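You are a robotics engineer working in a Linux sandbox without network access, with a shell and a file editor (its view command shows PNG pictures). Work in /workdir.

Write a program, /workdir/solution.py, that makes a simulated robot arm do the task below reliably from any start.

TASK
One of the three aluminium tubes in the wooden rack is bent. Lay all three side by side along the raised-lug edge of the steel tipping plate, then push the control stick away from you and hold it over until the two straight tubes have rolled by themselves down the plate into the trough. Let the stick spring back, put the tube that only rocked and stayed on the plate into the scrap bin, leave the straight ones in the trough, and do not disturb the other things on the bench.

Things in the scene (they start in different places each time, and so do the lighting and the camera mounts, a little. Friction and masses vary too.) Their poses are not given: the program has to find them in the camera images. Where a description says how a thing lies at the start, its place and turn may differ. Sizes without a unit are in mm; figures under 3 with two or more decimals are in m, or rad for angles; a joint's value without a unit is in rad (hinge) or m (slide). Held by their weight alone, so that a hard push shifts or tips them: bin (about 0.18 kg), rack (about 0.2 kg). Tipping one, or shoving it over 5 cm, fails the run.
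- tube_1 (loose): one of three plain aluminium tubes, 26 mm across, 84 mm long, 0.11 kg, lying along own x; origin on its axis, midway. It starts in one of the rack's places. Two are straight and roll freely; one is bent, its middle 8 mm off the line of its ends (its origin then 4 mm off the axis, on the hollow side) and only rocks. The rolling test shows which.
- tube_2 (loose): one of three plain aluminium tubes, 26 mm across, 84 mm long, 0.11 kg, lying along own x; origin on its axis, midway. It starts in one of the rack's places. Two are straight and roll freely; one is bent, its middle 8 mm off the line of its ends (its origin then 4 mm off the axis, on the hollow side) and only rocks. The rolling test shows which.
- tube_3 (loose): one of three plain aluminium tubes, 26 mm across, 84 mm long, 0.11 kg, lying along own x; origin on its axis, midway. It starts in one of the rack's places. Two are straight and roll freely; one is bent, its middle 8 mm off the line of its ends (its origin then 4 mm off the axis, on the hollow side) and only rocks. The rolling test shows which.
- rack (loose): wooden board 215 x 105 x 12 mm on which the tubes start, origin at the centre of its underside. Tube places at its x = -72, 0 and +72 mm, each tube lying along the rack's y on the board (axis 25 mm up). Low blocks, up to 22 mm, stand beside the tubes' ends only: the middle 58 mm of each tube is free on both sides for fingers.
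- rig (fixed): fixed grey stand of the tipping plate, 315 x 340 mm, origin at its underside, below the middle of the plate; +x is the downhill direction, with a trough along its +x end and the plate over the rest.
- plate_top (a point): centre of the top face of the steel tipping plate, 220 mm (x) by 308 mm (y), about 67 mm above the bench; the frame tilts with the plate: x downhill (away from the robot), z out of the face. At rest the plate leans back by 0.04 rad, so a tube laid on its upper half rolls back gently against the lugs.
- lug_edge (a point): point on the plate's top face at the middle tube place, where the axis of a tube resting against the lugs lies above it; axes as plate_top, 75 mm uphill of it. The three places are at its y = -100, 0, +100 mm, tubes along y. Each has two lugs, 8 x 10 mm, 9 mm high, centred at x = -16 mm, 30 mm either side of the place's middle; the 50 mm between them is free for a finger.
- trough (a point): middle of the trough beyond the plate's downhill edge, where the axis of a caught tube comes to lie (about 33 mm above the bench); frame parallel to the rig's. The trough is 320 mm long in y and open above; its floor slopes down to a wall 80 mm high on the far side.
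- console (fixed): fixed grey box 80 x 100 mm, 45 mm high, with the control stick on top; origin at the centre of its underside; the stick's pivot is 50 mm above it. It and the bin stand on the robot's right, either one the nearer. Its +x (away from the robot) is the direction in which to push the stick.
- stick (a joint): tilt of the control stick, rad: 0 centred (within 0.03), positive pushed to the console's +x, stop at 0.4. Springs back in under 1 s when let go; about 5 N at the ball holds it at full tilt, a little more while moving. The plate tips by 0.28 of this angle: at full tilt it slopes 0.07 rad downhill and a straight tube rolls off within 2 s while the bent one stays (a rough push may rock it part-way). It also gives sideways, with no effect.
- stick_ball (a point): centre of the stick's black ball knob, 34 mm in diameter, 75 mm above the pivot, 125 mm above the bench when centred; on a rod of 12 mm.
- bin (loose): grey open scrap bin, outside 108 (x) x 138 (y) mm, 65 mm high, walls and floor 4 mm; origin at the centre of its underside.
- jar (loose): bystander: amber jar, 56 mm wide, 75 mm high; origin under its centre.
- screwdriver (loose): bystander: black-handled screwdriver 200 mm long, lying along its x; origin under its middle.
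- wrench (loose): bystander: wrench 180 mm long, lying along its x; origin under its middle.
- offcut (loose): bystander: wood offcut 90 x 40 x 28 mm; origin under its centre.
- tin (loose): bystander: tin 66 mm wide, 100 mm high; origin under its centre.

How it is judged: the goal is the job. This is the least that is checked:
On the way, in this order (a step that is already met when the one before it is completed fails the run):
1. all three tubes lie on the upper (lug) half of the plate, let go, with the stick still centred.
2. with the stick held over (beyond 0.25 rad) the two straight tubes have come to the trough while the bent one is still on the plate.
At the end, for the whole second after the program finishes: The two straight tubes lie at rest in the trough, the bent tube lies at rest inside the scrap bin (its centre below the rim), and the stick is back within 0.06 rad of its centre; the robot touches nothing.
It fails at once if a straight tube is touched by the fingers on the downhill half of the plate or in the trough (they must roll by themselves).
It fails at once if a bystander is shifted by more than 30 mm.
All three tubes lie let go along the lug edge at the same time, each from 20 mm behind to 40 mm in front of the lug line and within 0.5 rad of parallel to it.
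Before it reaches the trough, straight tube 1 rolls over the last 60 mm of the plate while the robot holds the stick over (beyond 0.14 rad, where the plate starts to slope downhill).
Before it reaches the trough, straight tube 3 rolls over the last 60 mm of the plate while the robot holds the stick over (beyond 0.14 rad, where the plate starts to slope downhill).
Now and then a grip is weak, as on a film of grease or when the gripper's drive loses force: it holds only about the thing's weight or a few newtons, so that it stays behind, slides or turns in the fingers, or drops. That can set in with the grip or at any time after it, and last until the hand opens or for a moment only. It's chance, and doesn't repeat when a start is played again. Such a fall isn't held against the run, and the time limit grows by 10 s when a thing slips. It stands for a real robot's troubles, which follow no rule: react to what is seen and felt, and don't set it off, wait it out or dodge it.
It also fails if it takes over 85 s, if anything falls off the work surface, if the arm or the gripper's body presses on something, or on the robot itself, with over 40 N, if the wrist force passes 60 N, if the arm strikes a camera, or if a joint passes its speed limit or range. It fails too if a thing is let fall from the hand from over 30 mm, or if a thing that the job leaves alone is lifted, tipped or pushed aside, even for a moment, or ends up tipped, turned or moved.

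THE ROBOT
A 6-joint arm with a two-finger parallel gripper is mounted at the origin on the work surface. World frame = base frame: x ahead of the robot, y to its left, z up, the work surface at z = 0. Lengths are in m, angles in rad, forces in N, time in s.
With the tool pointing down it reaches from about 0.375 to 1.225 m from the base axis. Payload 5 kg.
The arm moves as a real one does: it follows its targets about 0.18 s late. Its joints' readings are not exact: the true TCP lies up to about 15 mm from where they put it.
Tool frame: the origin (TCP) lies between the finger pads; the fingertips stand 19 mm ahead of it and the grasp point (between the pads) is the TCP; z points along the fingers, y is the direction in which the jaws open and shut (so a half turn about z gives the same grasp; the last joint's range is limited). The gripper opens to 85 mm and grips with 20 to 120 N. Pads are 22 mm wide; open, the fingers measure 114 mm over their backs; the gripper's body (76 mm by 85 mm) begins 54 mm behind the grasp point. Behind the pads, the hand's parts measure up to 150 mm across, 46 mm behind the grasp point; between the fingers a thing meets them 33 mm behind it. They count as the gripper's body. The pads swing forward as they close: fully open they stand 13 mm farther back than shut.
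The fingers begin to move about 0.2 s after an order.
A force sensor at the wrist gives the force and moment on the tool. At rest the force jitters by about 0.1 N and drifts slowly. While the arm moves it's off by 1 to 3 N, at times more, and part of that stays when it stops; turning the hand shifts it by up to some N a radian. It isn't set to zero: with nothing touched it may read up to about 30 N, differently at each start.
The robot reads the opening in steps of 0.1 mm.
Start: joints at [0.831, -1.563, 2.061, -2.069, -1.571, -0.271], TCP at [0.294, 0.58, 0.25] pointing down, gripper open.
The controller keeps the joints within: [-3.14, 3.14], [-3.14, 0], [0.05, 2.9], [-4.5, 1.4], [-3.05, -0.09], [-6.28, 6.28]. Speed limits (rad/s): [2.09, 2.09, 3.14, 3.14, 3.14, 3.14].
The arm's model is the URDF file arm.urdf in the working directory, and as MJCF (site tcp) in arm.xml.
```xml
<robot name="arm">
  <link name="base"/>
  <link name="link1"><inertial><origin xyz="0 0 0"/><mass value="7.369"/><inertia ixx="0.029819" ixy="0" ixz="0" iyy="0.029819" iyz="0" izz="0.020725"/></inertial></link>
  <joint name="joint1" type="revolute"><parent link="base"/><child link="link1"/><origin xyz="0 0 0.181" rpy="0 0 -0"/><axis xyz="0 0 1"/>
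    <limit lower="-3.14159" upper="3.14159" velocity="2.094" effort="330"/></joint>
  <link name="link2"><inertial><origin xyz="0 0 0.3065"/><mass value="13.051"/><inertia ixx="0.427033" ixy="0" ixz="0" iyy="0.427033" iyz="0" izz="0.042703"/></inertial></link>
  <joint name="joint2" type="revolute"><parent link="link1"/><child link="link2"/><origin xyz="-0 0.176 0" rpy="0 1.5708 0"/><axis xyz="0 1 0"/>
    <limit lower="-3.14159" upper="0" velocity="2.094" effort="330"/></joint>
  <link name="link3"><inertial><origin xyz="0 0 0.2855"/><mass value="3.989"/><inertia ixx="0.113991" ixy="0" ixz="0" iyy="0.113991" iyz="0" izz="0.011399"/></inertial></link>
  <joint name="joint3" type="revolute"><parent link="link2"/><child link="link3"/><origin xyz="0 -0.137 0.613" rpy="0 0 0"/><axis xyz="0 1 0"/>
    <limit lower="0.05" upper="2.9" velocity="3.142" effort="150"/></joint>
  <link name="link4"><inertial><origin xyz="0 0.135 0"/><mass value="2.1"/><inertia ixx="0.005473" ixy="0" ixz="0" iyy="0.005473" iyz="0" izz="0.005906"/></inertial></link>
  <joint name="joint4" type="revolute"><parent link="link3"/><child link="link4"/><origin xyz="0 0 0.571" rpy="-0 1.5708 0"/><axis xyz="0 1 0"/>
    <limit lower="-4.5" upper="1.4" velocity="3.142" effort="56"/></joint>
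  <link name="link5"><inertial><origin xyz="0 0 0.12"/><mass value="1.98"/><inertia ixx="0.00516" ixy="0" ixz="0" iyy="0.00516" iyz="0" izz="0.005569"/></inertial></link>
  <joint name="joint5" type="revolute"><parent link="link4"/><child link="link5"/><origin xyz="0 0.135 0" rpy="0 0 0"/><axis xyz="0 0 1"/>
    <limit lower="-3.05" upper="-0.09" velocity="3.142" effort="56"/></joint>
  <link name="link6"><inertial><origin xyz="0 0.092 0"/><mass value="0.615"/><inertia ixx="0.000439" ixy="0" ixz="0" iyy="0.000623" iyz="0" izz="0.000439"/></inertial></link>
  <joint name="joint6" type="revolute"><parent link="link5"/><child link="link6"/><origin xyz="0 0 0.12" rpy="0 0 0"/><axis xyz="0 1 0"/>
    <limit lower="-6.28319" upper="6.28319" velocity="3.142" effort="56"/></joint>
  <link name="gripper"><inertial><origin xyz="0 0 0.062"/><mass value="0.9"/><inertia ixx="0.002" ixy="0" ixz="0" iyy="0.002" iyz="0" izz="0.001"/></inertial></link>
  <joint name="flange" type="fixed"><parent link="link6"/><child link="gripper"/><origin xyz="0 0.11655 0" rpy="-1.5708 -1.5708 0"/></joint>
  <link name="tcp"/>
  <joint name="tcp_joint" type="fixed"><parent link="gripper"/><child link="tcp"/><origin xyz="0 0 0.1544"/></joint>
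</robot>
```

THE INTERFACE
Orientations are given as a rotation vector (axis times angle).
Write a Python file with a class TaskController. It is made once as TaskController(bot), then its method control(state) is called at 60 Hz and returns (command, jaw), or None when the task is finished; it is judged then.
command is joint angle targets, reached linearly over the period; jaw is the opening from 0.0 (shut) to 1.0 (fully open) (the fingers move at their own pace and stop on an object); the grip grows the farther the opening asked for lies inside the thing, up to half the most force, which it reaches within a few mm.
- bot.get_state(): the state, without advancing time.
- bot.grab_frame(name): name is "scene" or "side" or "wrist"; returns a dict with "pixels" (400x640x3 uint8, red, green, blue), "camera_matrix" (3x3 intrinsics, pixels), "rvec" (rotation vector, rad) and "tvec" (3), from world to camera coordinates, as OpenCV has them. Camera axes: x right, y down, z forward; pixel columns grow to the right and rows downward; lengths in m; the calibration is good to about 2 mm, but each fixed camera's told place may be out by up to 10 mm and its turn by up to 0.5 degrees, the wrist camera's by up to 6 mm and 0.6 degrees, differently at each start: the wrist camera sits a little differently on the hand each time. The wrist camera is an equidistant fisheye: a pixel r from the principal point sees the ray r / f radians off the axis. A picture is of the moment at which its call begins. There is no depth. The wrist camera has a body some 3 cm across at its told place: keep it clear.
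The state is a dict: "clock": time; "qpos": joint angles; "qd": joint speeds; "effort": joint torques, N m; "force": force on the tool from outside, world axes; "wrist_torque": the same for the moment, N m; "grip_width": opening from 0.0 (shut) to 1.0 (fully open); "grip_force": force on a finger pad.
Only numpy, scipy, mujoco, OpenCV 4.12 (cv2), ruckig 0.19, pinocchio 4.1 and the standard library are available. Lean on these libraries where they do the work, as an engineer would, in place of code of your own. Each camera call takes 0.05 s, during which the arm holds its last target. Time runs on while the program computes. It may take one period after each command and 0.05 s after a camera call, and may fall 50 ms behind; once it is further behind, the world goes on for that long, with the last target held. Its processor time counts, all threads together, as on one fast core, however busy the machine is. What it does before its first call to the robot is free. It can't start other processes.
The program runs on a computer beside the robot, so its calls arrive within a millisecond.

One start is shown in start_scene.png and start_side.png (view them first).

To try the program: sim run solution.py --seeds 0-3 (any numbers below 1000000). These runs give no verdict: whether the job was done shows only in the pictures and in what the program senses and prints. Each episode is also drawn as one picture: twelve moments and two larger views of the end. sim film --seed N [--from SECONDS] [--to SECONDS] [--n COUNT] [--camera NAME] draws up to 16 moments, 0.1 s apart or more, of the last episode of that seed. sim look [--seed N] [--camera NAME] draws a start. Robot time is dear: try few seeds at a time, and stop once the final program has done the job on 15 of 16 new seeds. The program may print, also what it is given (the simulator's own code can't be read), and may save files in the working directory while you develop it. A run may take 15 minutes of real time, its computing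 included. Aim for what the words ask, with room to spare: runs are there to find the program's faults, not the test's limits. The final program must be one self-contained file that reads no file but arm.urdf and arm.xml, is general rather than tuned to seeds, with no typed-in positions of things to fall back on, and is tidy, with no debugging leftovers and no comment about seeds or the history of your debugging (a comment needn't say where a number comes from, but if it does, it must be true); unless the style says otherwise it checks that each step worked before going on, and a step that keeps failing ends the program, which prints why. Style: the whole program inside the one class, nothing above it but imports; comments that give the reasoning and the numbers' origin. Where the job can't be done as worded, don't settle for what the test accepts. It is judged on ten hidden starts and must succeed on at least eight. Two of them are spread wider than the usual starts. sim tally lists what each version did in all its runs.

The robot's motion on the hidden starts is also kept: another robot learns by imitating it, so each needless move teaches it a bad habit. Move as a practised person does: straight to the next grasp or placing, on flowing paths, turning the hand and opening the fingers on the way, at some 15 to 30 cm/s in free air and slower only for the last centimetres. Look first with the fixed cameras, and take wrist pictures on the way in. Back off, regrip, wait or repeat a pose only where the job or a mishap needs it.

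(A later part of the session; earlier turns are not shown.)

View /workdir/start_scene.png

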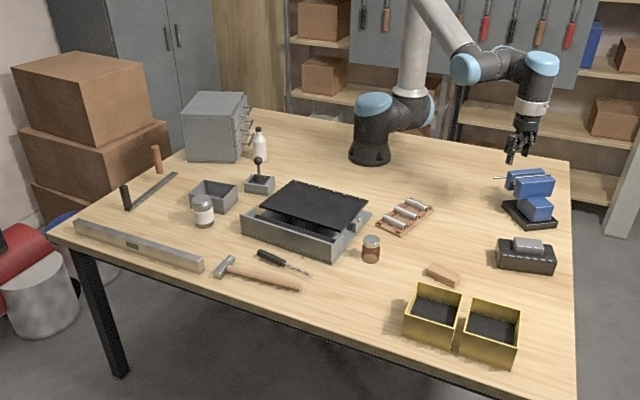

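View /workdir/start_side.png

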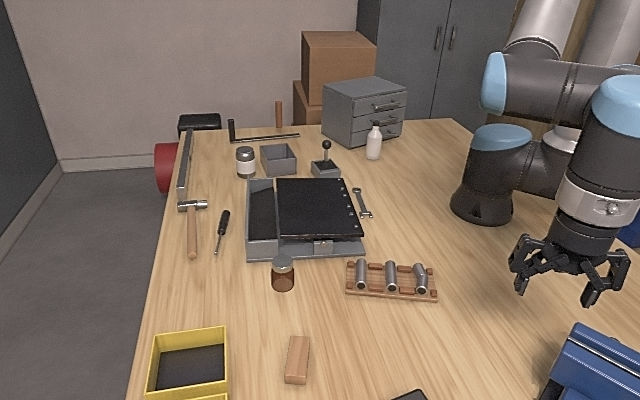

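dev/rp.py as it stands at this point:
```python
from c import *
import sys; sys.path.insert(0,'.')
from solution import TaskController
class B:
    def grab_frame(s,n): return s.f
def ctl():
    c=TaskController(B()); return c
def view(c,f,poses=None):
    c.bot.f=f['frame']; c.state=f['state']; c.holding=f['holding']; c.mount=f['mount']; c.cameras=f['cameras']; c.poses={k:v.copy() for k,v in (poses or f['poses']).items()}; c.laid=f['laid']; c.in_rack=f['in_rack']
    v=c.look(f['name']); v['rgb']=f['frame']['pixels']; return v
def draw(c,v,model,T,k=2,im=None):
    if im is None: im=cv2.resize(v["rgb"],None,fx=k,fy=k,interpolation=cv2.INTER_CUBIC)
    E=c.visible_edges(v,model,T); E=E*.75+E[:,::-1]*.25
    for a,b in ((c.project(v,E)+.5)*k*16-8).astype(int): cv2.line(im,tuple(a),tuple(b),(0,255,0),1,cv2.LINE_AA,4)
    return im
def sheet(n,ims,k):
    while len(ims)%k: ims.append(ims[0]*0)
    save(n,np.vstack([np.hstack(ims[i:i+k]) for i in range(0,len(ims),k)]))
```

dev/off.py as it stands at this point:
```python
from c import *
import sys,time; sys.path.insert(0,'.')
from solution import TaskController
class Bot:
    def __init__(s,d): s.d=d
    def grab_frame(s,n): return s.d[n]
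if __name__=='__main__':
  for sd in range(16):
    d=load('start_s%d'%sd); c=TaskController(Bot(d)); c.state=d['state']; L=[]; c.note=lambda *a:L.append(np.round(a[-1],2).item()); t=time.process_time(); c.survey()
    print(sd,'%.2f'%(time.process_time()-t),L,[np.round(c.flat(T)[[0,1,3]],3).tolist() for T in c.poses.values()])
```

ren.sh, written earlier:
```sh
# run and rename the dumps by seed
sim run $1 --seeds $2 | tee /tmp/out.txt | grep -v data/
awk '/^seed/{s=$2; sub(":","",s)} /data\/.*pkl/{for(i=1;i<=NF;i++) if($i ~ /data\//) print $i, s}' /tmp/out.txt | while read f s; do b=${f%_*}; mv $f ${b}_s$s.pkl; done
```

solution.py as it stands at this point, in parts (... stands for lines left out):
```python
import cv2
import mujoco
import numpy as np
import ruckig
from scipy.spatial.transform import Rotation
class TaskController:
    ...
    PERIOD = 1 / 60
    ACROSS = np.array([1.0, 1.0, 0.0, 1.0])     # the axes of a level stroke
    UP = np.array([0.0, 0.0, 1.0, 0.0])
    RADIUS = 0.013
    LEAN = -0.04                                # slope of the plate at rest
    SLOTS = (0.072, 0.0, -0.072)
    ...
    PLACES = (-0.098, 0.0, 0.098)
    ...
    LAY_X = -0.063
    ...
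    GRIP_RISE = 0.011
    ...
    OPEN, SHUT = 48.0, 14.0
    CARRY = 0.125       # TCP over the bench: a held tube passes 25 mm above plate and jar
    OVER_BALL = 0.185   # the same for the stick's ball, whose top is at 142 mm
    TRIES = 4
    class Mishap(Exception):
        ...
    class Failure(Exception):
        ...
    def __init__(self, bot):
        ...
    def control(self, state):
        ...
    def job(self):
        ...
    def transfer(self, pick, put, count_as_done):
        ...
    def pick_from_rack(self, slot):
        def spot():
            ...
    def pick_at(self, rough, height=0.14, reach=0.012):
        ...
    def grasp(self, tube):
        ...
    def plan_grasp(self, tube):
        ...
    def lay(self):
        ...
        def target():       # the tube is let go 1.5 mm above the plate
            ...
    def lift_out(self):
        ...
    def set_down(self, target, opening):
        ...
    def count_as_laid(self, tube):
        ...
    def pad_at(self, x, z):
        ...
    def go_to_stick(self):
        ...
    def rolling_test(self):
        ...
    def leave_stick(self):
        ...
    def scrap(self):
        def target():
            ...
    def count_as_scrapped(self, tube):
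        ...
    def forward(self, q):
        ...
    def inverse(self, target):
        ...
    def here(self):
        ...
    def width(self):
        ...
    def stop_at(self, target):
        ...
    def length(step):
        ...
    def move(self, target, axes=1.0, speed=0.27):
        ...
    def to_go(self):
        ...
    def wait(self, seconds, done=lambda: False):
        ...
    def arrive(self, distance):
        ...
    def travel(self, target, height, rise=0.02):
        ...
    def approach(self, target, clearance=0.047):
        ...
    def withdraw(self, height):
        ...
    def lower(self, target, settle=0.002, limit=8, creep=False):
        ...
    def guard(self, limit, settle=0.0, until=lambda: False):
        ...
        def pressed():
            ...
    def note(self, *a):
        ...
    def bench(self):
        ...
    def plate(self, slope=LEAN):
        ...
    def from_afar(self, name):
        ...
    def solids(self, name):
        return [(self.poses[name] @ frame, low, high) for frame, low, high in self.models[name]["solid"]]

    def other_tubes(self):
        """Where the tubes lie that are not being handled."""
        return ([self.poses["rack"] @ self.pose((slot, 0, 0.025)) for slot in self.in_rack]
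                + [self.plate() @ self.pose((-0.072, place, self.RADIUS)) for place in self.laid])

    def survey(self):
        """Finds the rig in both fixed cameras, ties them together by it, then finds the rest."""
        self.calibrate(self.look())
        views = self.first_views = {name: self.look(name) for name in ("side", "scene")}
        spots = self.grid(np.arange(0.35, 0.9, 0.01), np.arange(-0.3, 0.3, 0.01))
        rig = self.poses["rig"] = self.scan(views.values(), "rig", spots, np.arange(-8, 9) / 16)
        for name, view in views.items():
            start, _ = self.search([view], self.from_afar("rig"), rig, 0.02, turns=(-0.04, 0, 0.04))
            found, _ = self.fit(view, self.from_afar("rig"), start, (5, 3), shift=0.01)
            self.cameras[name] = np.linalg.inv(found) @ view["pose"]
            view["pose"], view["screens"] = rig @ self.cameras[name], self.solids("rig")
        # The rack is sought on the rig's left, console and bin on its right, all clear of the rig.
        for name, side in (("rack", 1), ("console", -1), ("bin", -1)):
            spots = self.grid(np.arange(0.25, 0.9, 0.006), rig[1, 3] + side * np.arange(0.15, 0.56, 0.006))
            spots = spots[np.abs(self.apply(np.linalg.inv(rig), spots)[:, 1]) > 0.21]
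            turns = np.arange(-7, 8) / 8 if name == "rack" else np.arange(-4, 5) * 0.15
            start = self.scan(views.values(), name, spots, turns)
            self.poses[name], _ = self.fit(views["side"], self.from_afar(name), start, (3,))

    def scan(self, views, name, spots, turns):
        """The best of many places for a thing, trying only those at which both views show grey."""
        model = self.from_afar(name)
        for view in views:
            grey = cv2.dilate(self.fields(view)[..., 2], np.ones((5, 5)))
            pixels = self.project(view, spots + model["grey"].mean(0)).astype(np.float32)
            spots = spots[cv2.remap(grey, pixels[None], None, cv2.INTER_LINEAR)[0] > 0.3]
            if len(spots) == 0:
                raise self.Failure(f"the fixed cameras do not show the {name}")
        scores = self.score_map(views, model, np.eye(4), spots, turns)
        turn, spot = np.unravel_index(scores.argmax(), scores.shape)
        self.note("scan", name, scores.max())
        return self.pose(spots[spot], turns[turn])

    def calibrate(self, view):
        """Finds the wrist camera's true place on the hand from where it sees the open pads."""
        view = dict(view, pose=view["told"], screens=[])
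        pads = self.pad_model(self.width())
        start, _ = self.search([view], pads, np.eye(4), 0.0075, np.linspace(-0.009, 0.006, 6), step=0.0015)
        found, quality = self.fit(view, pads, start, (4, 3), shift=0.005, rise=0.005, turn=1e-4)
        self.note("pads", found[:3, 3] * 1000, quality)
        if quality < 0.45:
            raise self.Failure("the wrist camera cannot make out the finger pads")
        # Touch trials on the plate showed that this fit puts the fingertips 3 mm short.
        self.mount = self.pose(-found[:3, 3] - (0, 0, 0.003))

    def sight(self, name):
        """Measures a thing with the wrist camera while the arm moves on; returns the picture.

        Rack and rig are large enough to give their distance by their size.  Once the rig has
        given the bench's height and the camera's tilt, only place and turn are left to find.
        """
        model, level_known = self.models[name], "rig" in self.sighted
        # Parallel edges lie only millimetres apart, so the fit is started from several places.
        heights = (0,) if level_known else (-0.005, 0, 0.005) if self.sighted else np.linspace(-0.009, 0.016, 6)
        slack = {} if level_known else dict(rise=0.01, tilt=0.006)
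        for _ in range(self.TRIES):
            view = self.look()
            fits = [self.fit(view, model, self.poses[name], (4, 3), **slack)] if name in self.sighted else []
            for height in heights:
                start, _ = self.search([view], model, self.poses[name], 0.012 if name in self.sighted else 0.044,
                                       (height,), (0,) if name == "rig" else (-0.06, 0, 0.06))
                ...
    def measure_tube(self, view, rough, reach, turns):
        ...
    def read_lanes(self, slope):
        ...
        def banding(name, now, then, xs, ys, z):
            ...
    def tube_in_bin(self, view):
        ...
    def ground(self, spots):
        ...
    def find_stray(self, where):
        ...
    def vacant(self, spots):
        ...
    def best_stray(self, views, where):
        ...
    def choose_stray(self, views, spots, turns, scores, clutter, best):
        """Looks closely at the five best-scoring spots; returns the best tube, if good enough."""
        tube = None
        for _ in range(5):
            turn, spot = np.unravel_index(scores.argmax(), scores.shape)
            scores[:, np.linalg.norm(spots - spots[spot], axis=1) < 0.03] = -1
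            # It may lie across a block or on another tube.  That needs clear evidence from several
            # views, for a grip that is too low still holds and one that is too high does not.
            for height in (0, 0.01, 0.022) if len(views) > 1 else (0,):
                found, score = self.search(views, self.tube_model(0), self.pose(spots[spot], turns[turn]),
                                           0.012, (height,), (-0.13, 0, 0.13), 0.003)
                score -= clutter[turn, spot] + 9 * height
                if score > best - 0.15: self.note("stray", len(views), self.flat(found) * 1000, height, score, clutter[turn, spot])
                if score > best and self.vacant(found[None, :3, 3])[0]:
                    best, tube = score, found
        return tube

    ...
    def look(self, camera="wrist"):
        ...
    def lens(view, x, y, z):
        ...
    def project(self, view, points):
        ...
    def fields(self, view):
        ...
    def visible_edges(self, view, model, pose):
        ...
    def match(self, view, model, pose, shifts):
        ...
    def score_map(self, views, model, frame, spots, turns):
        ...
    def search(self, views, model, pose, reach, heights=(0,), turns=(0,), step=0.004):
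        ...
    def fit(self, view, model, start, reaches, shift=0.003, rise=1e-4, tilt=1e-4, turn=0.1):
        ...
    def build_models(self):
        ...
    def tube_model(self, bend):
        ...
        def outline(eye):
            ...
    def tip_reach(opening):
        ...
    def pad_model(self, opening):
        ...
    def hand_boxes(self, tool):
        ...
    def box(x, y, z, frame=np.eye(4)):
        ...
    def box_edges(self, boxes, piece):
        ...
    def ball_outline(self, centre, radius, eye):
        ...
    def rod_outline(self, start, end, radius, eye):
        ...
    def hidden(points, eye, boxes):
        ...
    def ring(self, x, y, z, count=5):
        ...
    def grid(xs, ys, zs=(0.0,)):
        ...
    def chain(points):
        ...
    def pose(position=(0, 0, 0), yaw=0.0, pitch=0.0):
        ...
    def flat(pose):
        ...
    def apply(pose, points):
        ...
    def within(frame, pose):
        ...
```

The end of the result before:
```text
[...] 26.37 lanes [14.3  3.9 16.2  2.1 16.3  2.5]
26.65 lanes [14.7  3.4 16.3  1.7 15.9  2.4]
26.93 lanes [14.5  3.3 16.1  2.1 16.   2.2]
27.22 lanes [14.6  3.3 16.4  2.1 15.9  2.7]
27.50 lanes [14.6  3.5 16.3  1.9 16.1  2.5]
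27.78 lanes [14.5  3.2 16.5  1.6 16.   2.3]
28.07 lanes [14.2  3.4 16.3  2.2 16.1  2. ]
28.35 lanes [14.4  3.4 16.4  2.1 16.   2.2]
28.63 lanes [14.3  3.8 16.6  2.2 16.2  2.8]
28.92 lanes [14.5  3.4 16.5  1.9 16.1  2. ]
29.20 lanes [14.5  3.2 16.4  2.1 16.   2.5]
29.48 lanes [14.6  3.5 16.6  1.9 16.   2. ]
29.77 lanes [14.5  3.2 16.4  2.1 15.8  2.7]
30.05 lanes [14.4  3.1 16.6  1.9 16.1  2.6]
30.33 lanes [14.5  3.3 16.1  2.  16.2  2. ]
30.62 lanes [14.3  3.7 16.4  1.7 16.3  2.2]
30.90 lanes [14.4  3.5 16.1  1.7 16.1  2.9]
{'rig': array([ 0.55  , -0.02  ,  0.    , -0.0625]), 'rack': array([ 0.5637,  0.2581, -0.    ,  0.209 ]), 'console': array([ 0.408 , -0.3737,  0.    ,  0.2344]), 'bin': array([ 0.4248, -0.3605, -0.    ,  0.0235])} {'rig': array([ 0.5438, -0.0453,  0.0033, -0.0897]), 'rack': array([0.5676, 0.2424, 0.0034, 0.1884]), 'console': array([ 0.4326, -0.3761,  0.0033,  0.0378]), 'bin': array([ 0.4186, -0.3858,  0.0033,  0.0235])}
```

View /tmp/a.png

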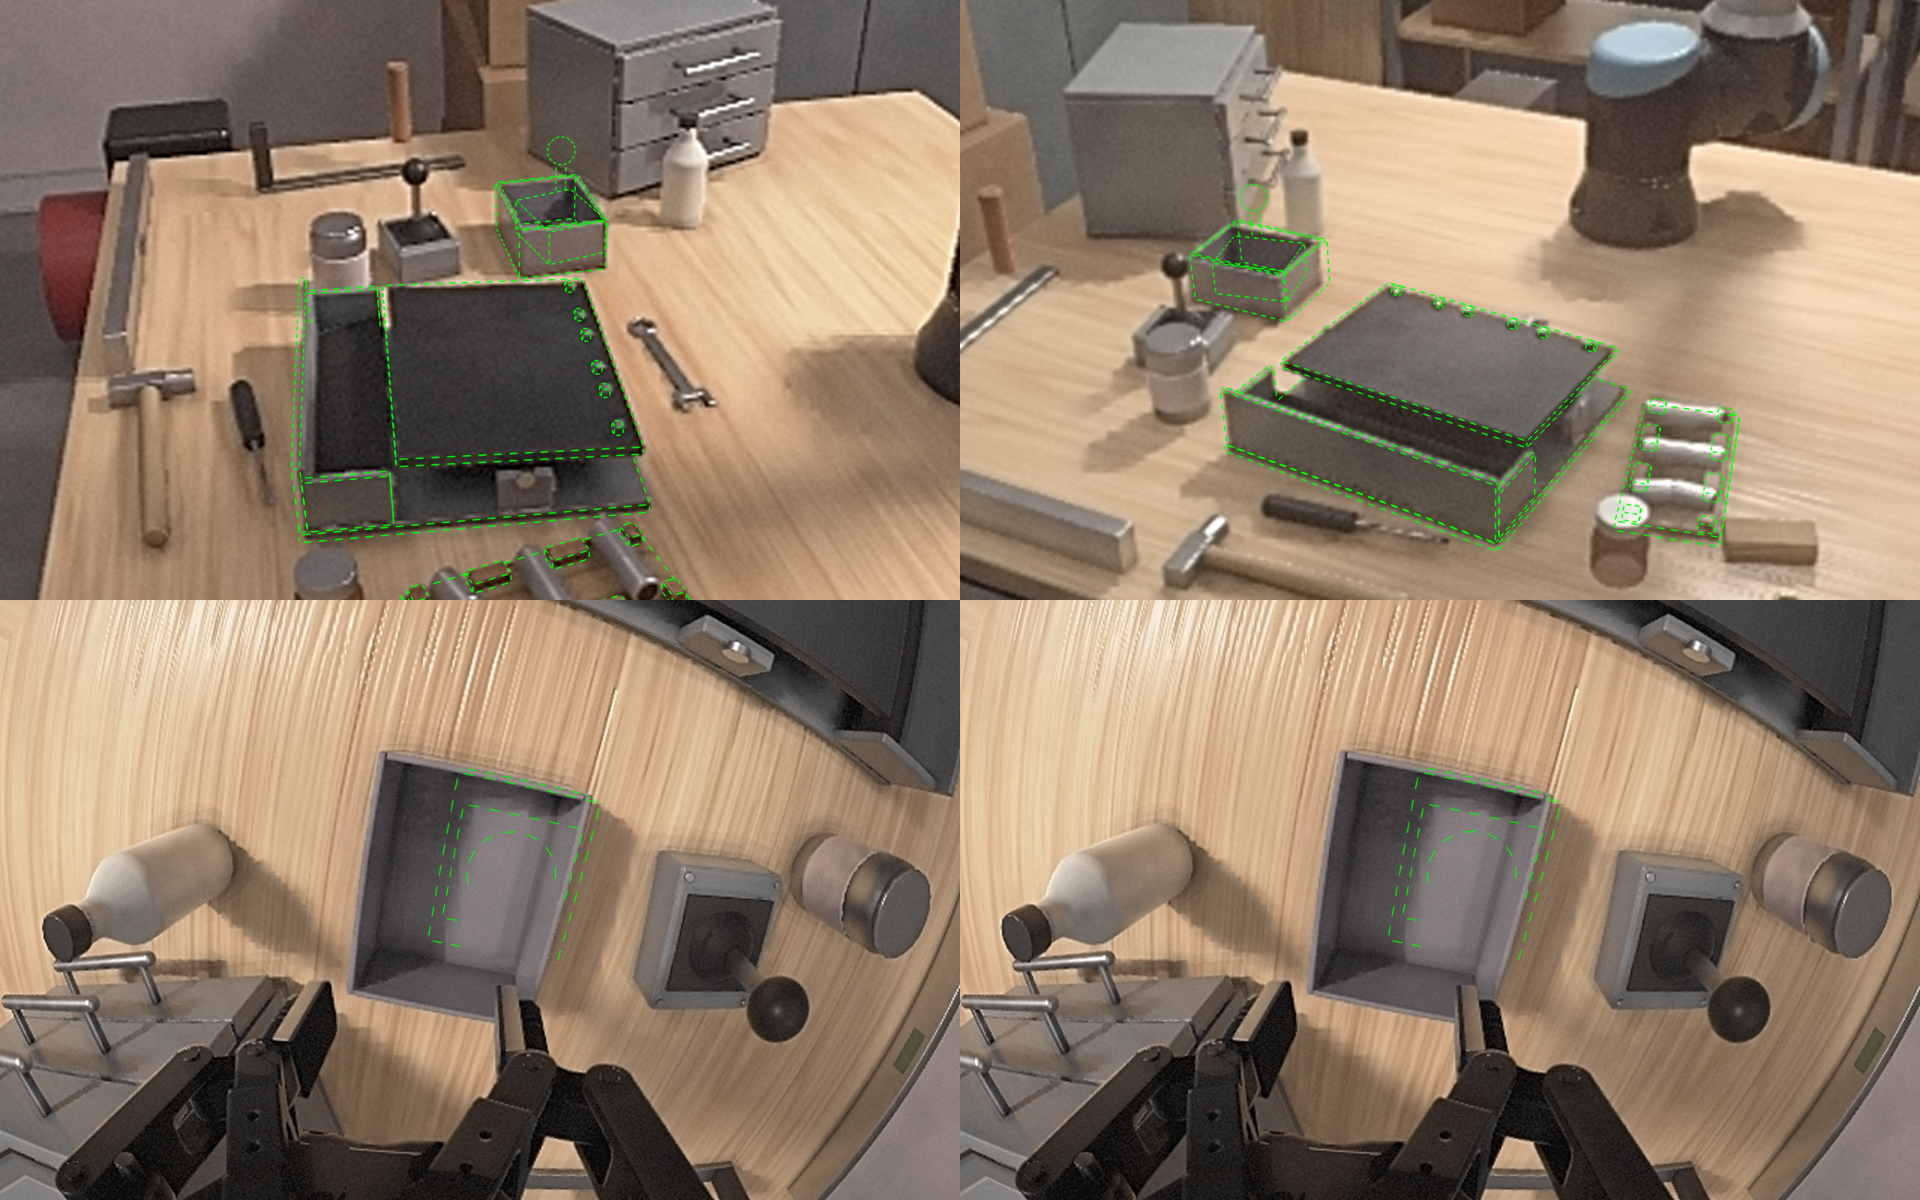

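```bash
cd /workdir; bash dev/ren.sh dev/grab.py 16-55 >/dev/null; python - <<'E'
s=open('solution.py').read()
def rep(a,b,n=1):
    global s
    assert s.count(a)>=1,a
    s=s.replace(a,b)
def between(a,b,new):
    global s
    i=s.index(a); j=s.index(b,i); s=s[:i]+new+s[j:]
between('    def survey(','    def calibrate','''    def survey(self):
        """Finds the rig in both fixed cameras, ties them together by it, then finds the rest."""
        self.calibrate(self.look())
        self.first_views = {name: self.look(name) for name in ("side", "scene")}
        views = list(self.first_views.values())
        spots = self.grid(np.arange(0.35, 0.9, 0.01), np.arange(-0.3, 0.3, 0.01))
        each = self.scan(views, "rig", spots, np.arange(-8, 9) / 16, 0.02)
        rig = self.poses["rig"] = self.between(each)
        for (name, view), found in zip(self.first_views.items(), each):
            self.cameras[name] = np.linalg.inv(found) @ view["pose"]
            view["pose"], view["screens"] = rig @ self.cameras[name], self.solids("rig")
        # The rack is sought on the rig's left, bin and console on its right.  The console is small
        # and may be half hidden, so it comes last, when the bin can no longer be taken for it.
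        for name, side in (("rack", 1), ("bin", -1), ("console", -1)):
            spots = self.grid(np.arange(0.25, 0.9, 0.006), rig[1, 3] + side * np.arange(0.15, 0.6, 0.006))
            spots = spots[np.abs(self.apply(np.linalg.inv(rig), spots)[:, 1]) > 0.21]
            if name == "console":
                spots = spots[(np.abs(self.apply(np.linalg.inv(self.poses["bin"]), spots)[:, :2]) > (0.085, 0.11)).any(1)]
            turns = np.arange(-7, 8) / 8 if name == "rack" else np.arange(-4, 5) * 0.15
            self.poses[name] = self.between(self.scan(views, name, spots, turns, 0.008))

    def scan(self, views, name, spots, turns, disagreement):
        """Searches many spots for a thing; returns its pose as each of the views has it."""
        model = self.from_afar(name)
        for view in views:      # only where both views show something grey is it worth trying
            grey = cv2.dilate(self.fields(view)[..., 2], np.ones((5, 5)))
            pixels = self.project(view, spots + model["grey"].mean(0)).astype(np.float32)
            spots = spots[cv2.remap(grey, pixels[None], None, cv2.INTER_LINEAR)[0] > 0.3]
            if len(spots) == 0:
                raise self.Failure(f"the fixed cameras do not show the {name}")
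        # The cameras disagree a little, so each may shift the best few places before they are judged.
        options = []
        for spot, turn in self.peaks(self.score_map(views, model, np.eye(4), spots, turns), spots, 3):
            found = [self.search([view], model, self.pose(spots[spot], turns[turn]), disagreement,
                                 turns=(-0.05, 0, 0.05), step=disagreement / 4) for view in views]
            options.append((np.mean([score for _, score in found]), [pose for pose, _ in found]))
        score, poses = max(options, key=lambda option: option[0])
        self.note("scan", name, score, max([o[0] for o in options if np.linalg.norm((o[1][0] - poses[0])[:3, 3]) > 0.04] + [0]))
        if score < 0.35:
            raise self.Failure(f"the fixed cameras do not show the {name}")
        return [self.fit(view, model, pose, (4, 3), shift=0.005)[0] for view, pose in zip(views, poses)]

    @staticmethod
    def peaks(scores, spots, count):
        """The (spot, turn) indices of the best scores that lie at least 4 cm apart."""
        best = scores.max(0)
        for _ in range(count):
            spot = best.argmax()
            yield spot, scores[:, spot].argmax()
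            best[np.linalg.norm(spots - spots[spot], axis=1) < 0.04] = -np.inf

    def between(self, poses):
        *position, yaw = np.mean([self.flat(pose) for pose in poses], axis=0)
        return self.pose(position, yaw)

''')
rep('''        for _ in range(5):
            turn, spot = np.unravel_index(scores.argmax(), scores.shape)
            scores[:, np.linalg.norm(spots - spots[spot], axis=1) < 0.03] = -1
''','''        for spot, turn in self.peaks(scores, spots, 5):
''')
open('solution.py','w').write(s)
E
cat > dev/off.py <<'E'
from rp import *
import time
class Bot:
    def __init__(s,d): s.d=d
    def grab_frame(s,n): return s.d[n]
ims=[]
for sd in range(56):
    d=load('start_s%d'%sd); c=TaskController(Bot(d)); c.state=d['state']; L=[]; c.note=lambda *a:L.append(a); t=time.process_time(); c.survey()
    print(sd,'%.2f'%(time.process_time()-t),L[0][1].round(1),'%.2f'%L[0][2],' '.join('%s %.2f/%.2f'%a[1:] for a in L[1:]),[np.round(c.flat(T)[[0,1,3]],2).tolist() for T in c.poses.values()])
    v=c.first_views['side']; v['rgb']=d['side']['pixels']; v['screens']=[]; im=None
    for n,T in c.poses.items(): im=draw(c,v,c.from_afar(n),T,1,im)
    if sd>15: ims.append(im[120:330,220:460])
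sheet('a',ims,8)
E
OMP_NUM_THREADS=1 python dev/off.py
```

View /tmp/a.png

```text
0 1.03 [-3.9  2.1 -4.5] 0.75 rig 1.12/0.00 rack 0.76/0.40 bin 1.12/0.43 console 0.96/0.32 [[0.49, -0.02, -0.1], [0.39, 0.33, -0.07], [0.32, -0.28, 0.06], [0.53, -0.3, 0.05]]
1 1.01 [-3.  -4.  -3.5] 0.82 rig 1.24/0.88 rack 0.94/0.52 bin 1.25/0.00 console 0.93/0.37 [[0.55, 0.03, 0.1], [0.45, 0.35, 0.43], [0.59, -0.32, 0.16], [0.45, -0.29, 0.12]]
2 1.10 [-5.   0.8 -1.3] 0.72 rig 1.27/0.82 rack 0.89/0.49 bin 1.30/0.55 console 1.01/0.42 [[0.55, 0.01, -0.08], [0.49, 0.3, -0.02], [0.59, -0.35, -0.12], [0.46, -0.27, -0.12]]
3 1.00 [-0.   0.3 -5. ] 0.72 rig 1.28/0.86 rack 0.80/0.45 bin 1.22/0.65 console 0.95/0.35 [[0.52, 0.04, 0.01], [0.39, 0.32, 0.09], [0.57, -0.34, -0.14], [0.43, -0.28, 0.17]]
4 0.87 [0.1 0.2 2.6] 0.79 rig 1.18/0.65 rack 0.81/0.50 bin 0.98/0.39 console 0.92/0.27 [[0.52, 0.06, -0.08], [0.44, 0.4, -0.29], [0.41, -0.24, -0.07], [0.55, -0.23, -0.0]]
5 0.91 [3.7 1.5 1.3] 0.69 rig 1.27/0.81 rack 0.83/0.44 bin 1.17/0.43 console 0.85/0.31 [[0.51, -0.0, -0.04], [0.5, 0.37, -0.19], [0.41, -0.4, 0.12], [0.55, -0.35, 0.06]]
6 1.02 [-0.5  1.9 -6.7] 0.77 rig 1.22/0.71 rack 0.81/0.47 bin 1.38/0.00 console 0.94/0.39 [[0.54, 0.01, -0.03], [0.47, 0.32, -0.1], [0.58, -0.39, -0.11], [0.43, -0.32, 0.12]]
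7 1.03 [-0.8 -1.5 -3.7] 0.74 rig 1.21/0.81 rack 0.88/0.56 bin 1.07/0.44 console 0.89/0.33 [[0.52, -0.03, -0.05], [0.51, 0.39, -0.13], [0.41, -0.37, 0.04], [0.56, -0.37, -0.18]]
8 1.01 [-1.5 -2.2 -5.6] 0.77 rig 1.14/0.64 rack 0.80/0.40 bin 1.09/0.35 console 0.67/0.23 [[0.51, -0.05, 0.05], [0.43, 0.26, -0.39], [0.55, -0.35, 0.09], [0.41, -0.41, -0.21]]
9 0.89 [-0.7  2.5 -3.5] 0.76 rig 1.03/0.70 rack 0.76/0.47 bin 1.02/0.40 console 0.96/0.31 [[0.51, 0.06, 0.06], [0.43, 0.42, 0.37], [0.43, -0.37, 0.15], [0.56, -0.22, 0.17]]
10 0.79 [-4.3 -3.6  0.1] 0.83 rig 0.91/0.65 rack 0.82/0.47 bin 0.97/0.00 console 0.73/0.26 [[0.54, 0.09, -0.07], [0.49, 0.41, 0.04], [0.43, -0.28, -0.04], [0.57, -0.22, 0.0]]
11 0.85 [-5.2  1.5 -2.2] 0.81 rig 1.17/0.68 rack 0.77/0.47 bin 1.12/0.48 console 0.88/0.28 [[0.51, -0.06, -0.09], [0.46, 0.25, -0.08], [0.38, -0.36, -0.12], [0.56, -0.37, 0.05]]
12 1.01 [ 1.8 -0.4 -6.5] 0.76 rig 1.23/0.81 rack 0.94/0.57 bin 1.12/0.58 console 1.01/0.33 [[0.55, 0.03, -0.06], [0.59, 0.32, -0.27], [0.58, -0.42, -0.08], [0.46, -0.29, -0.19]]
13 0.93 [-0.8  3.  -4.3] 0.70 rig 1.24/0.80 rack 0.85/0.45 bin 1.41/0.45 console 1.10/0.37 [[0.55, 0.04, -0.05], [0.41, 0.32, -0.19], [0.65, -0.28, 0.14], [0.44, -0.27, 0.09]]
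14 0.95 [-3.   1.4 -3.7] 0.74 rig 1.08/0.67 rack 0.78/0.49 bin 1.25/0.55 console 0.94/0.39 [[0.53, -0.01, 0.08], [0.48, 0.39, 0.11], [0.59, -0.42, -0.1], [0.43, -0.32, 0.08]]
15 0.99 [ 0.7 -5.4 -6.1] 0.74 rig 1.23/0.73 rack 0.93/0.56 bin 1.31/0.54 console 0.95/0.40 [[0.54, -0.02, -0.09], [0.43, 0.27, -0.17], [0.4, -0.28, -0.1], [0.58, -0.36, 0.1]]
16 1.15 [-3.2 -1.  -4.2] 0.77 rig 1.23/0.98 rack 0.92/0.53 bin 1.24/0.43 console 0.80/0.33 [[0.51, -0.03, -0.03], [0.42, 0.24, -0.13], [0.55, -0.33, 0.08], [0.41, -0.34, -0.15]]
17 0.99 [ 2.9 -1.  -5.4] 0.68 rig 1.20/0.00 rack 0.72/0.43 bin 1.29/0.52 console 0.89/0.39 [[0.54, -0.07, -0.03], [0.43, 0.29, 0.17], [0.6, -0.4, 0.12], [0.43, -0.38, 0.13]]
18 0.93 [-3.3  0.7 -8.3] 0.80 rig 1.18/0.62 rack 0.81/0.44 bin 1.18/0.00 console 0.67/0.29 [[0.55, -0.02, -0.09], [0.57, 0.26, 0.19], [0.42, -0.36, 0.04], [0.59, -0.35, 0.17]]
19 0.99 [-1.5 -3.1 -1.2] 0.74 rig 1.32/0.00 rack 0.89/0.48 bin 1.31/0.00 console 1.03/0.35 [[0.5, 0.06, -0.08], [0.41, 0.39, -0.1], [0.52, -0.42, -0.06], [0.39, -0.28, 0.13]]
20 1.01 [-0.2  0.4 -4.4] 0.74 rig 1.28/0.81 rack 0.88/0.52 bin 1.31/0.00 console 1.03/0.26 [[0.53, 0.0, 0.0], [0.44, 0.4, 0.57], [0.4, -0.37, 0.13], [0.58, -0.32, 0.07]]
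21 0.89 [ 1.5  0.1 -4.6] 0.71 rig 1.25/0.77 rack 0.87/0.47 bin 1.08/0.46 console 0.90/0.38 [[0.5, -0.06, -0.09], [0.39, 0.28, -0.25], [0.57, -0.34, -0.04], [0.39, -0.38, -0.06]]
22 0.87 [-3.   0.9 -0.4] 0.73 rig 1.02/0.65 rack 0.80/0.45 bin 0.95/0.47 console 0.59/0.32 [[0.48, -0.09, 0.03], [0.5, 0.35, 0.08], [0.51, -0.37, 0.11], [0.38, -0.41, 0.14]]
23 0.87 [-1.2  0.4 -9.2] 0.77 rig 1.24/0.65 rack 0.95/0.57 bin 1.11/0.49 console 1.08/0.38 [[0.5, 0.0, -0.08], [0.46, 0.28, -0.24], [0.38, -0.27, 0.03], [0.53, -0.31, 0.18]]
24 0.94 [ 3.5 -4.4  0.3] 0.76 rig 1.38/0.00 rack 0.86/0.46 bin 1.19/0.56 console 1.07/0.44 [[0.54, -0.06, 0.0], [0.44, 0.37, -0.26], [0.63, -0.35, -0.01], [0.44, -0.37, -0.21]]
25 0.91 [-3.1 -3.5 -2.9] 0.76 rig 1.13/0.70 rack 0.79/0.48 bin 1.16/0.49 console 0.88/0.29 [[0.51, -0.09, -0.03], [0.42, 0.42, 0.02], [0.37, -0.4, -0.08], [0.57, -0.38, -0.05]]
26 0.88 [-4.4 -1.3 -6.1] 0.81 rig 1.25/0.77 rack 0.80/0.50 bin 1.25/0.51 console 1.08/0.28 [[0.51, 0.07, 0.05], [0.46, 0.34, 0.19], [0.42, -0.38, 0.05], [0.55, -0.22, 0.19]]
27 0.93 [-0.4  3.5 -1.5] 0.79 rig 1.25/0.73 rack 0.80/0.45 bin 1.24/0.50 console 1.04/0.41 [[0.53, 0.05, -0.04], [0.43, 0.36, 0.37], [0.62, -0.26, 0.15], [0.43, -0.28, 0.13]]
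28 0.86 [ 2.  -2.6  0.9] 0.76 rig 1.20/0.73 rack 0.77/0.59 bin 1.29/0.00 console 1.03/0.31 [[0.52, 0.14, -0.1], [0.42, 0.41, 0.1], [0.36, -0.25, 0.13], [0.56, -0.2, -0.16]]
29 0.93 [-4.   0.8 -5.1] 0.75 rig 1.18/0.64 rack 0.70/0.43 bin 1.02/0.00 console 0.73/0.33 [[0.54, -0.08, -0.05], [0.56, 0.3, -0.3], [0.38, -0.4, -0.08], [0.6, -0.39, 0.16]]
30 0.97 [-4.   0.3 -0.2] 0.80 rig 1.34/0.92 rack 0.87/0.48 bin 1.27/0.40 console 1.06/0.28 [[0.53, -0.04, 0.02], [0.52, 0.31, 0.01], [0.42, -0.32, -0.07], [0.57, -0.34, -0.03]]
31 0.94 [ 2.8  4.  -3.8] 0.80 rig 1.25/0.73 rack 0.76/0.49 bin 1.08/0.00 console 0.94/0.24 [[0.52, 0.07, -0.0], [0.45, 0.39, 0.35], [0.43, -0.43, 0.08], [0.55, -0.25, 0.21]]
32 1.01 [ 0.6 -0.8 -4. ] 0.67 rig 1.22/0.84 rack 0.82/0.48 bin 1.22/0.51 console 0.93/0.40 [[0.49, 0.01, -0.04], [0.44, 0.42, 0.05], [0.41, -0.28, -0.1], [0.55, -0.33, 0.11]]
33 0.97 [ 5.2  0.1 -2.4] 0.81 rig 0.99/0.61 rack 0.75/0.38 bin 0.93/0.39 console 0.78/0.26 [[0.51, -0.03, -0.06], [0.46, 0.35, -0.05], [0.4, -0.37, -0.07], [0.55, -0.36, 0.19]]
34 1.05 [-4.  -2.4 -1.9] 0.75 rig 1.02/0.62 rack 0.73/0.43 bin 1.06/0.42 console 0.86/0.32 [[0.52, 0.05, 0.03], [0.45, 0.45, 0.06], [0.58, -0.24, 0.03], [0.42, -0.29, -0.13]]
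35 0.94 [-4.6  1.3  1.3] 0.81 rig 1.27/0.81 rack 0.84/0.55 bin 1.23/0.47 console 0.92/0.31 [[0.5, -0.05, 0.09], [0.51, 0.4, 0.36], [0.35, -0.36, -0.09], [0.54, -0.34, 0.16]]
36 0.89 [-0.2  2.3  0.7] 0.80 rig 1.25/0.89 rack 0.83/0.47 bin 1.27/0.52 console 0.91/0.41 [[0.53, -0.04, -0.02], [0.38, 0.29, -0.01], [0.32, -0.28, -0.1], [0.58, -0.36, -0.05]]
37 0.94 [-2.7 -1.4  1.6] 0.70 rig 1.07/0.76 rack 0.70/0.40 bin 1.24/0.58 console 0.98/0.39 [[0.55, 0.03, 0.04], [0.42, 0.42, 0.27], [0.61, -0.38, 0.11], [0.45, -0.31, 0.1]]
38 0.84 [-2.9  0.9 -5.6] 0.72 rig 1.18/0.00 rack 0.85/0.44 bin 1.30/0.54 console 0.82/0.41 [[0.53, -0.01, 0.03], [0.43, 0.36, -0.13], [0.57, -0.3, -0.09], [0.43, -0.33, 0.05]]
39 0.90 [ 1.6  2.7 -2.3] 0.78 rig 1.03/0.00 rack 0.79/0.47 bin 1.03/0.49 console 0.66/0.34 [[0.54, -0.1, -0.04], [0.43, 0.23, -0.42], [0.56, -0.38, -0.06], [0.43, -0.43, 0.16]]
40 0.91 [-2.2 -3.8  2.4] 0.74 rig 1.23/0.00 rack 0.71/0.40 bin 1.32/0.48 console 1.05/0.38 [[0.53, -0.02, -0.09], [0.52, 0.3, -0.1], [0.34, -0.29, 0.04], [0.57, -0.36, -0.04]]
41 0.88 [ 3.1 -0.2 -8.2] 0.77 rig 1.06/0.79 rack 0.71/0.44 bin 1.04/0.50 console 0.94/0.30 [[0.49, -0.03, 0.06], [0.45, 0.29, 0.31], [0.37, -0.39, -0.08], [0.51, -0.35, 0.17]]
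42 0.99 [-1.5 -2.4 -2.4] 0.75 rig 1.28/0.78 rack 0.86/0.52 bin 1.36/0.51 console 0.92/0.40 [[0.54, -0.07, 0.04], [0.51, 0.34, 0.12], [0.57, -0.4, -0.1], [0.42, -0.36, 0.13]]
43 0.86 [ 4.  -0.1 -2.7] 0.78 rig 1.12/0.74 rack 0.74/0.47 bin 1.19/0.66 console 0.36/0.29 [[0.49, 0.05, 0.07], [0.41, 0.4, 0.1], [0.48, -0.39, -0.12], [0.71, -0.25, -0.67]]
44 0.92 [-0.8 -3.8 -5. ] 0.73 rig 1.07/0.70 rack 0.75/0.44 bin 1.12/0.65 console 0.81/0.40 [[0.53, 0.04, 0.09], [0.44, 0.32, 0.14], [0.58, -0.27, 0.05], [0.45, -0.29, -0.09]]
45 0.84 [-3.6 -0.5 -2.2] 0.83 rig 1.32/0.80 rack 0.78/0.45 bin 1.24/0.47 console 0.90/0.44 [[0.52, 0.01, 0.07], [0.39, 0.31, 0.41], [0.41, -0.28, 0.1], [0.56, -0.33, -0.04]]
46 0.79 [ 2.9 -0.3 -2.1] 0.80 rig 1.08/0.67 rack 0.70/0.47 bin 1.09/0.34 console 0.69/0.28 [[0.49, 0.09, 0.03], [0.44, 0.36, 0.19], [0.53, -0.22, -0.12], [0.39, -0.23, 0.07]]
47 0.89 [ 1.6 -1.   0.2] 0.69 rig 1.17/0.66 rack 0.74/0.49 bin 0.95/0.41 console 0.66/0.32 [[0.5, -0.08, -0.09], [0.49, 0.25, 0.27], [0.52, -0.36, 0.09], [0.38, -0.4, 0.12]]
48 1.02 [ 4.2 -3.5  0.5] 0.70 rig 1.22/0.79 rack 0.89/0.44 bin 1.07/0.54 console 0.76/0.37 [[0.53, -0.08, 0.04], [0.41, 0.29, -0.04], [0.57, -0.41, -0.08], [0.43, -0.41, -0.07]]
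49 1.01 [ 2.   2.2 -2.3] 0.70 rig 1.10/0.68 rack 0.79/0.47 bin 0.87/0.47 console 0.82/0.41 [[0.53, -0.08, 0.02], [0.53, 0.29, 0.39], [0.44, -0.38, 0.11], [0.58, -0.39, 0.15]]
50 0.85 [ 0.4  2.7 -1.9] 0.84 rig 1.15/0.77 rack 0.72/0.46 bin 1.11/0.45 console 0.84/0.35 [[0.5, 0.13, 0.1], [0.41, 0.43, 0.6], [0.47, -0.39, 0.01], [0.4, -0.23, -0.09]]
51 0.89 [ 0.4 -1.7  2.6] 0.77 rig 1.16/0.65 rack 0.79/0.52 bin 1.02/0.54 console 0.94/0.35 [[0.53, 0.08, -0.05], [0.46, 0.43, 0.41], [0.53, -0.42, 0.0], [0.56, -0.25, -0.17]]
52 0.96 [-4.6 -0.6  0.9] 0.79 rig 1.24/0.88 rack 0.84/0.49 bin 1.27/0.00 console 1.00/0.26 [[0.51, 0.06, -0.1], [0.51, 0.39, 0.09], [0.37, -0.22, 0.05], [0.54, -0.25, 0.02]]
53 1.04 [ 0.8 -0.9  0.2] 0.76 rig 1.32/0.91 rack 0.85/0.44 bin 1.21/0.00 console 0.87/0.36 [[0.52, -0.08, 0.09], [0.45, 0.32, -0.19], [0.38, -0.43, 0.14], [0.58, -0.41, 0.17]]
54 0.91 [-0.7 -3.1  1.4] 0.77 rig 1.28/0.74 rack 0.91/0.52 bin 1.25/0.00 console 1.07/0.40 [[0.48, 0.11, 0.01], [0.4, 0.38, 0.18], [0.36, -0.23, -0.06], [0.52, -0.19, -0.09]]
55 0.99 [ 2.9 -1.4 -6.1] 0.77 rig 1.04/0.65 rack 0.74/0.48 bin 0.98/0.40 console 0.77/0.32 [[0.54, -0.09, -0.05], [0.48, 0.34, 0.28], [0.61, -0.4, -0.05], [0.43, -0.45, -0.07]]
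```

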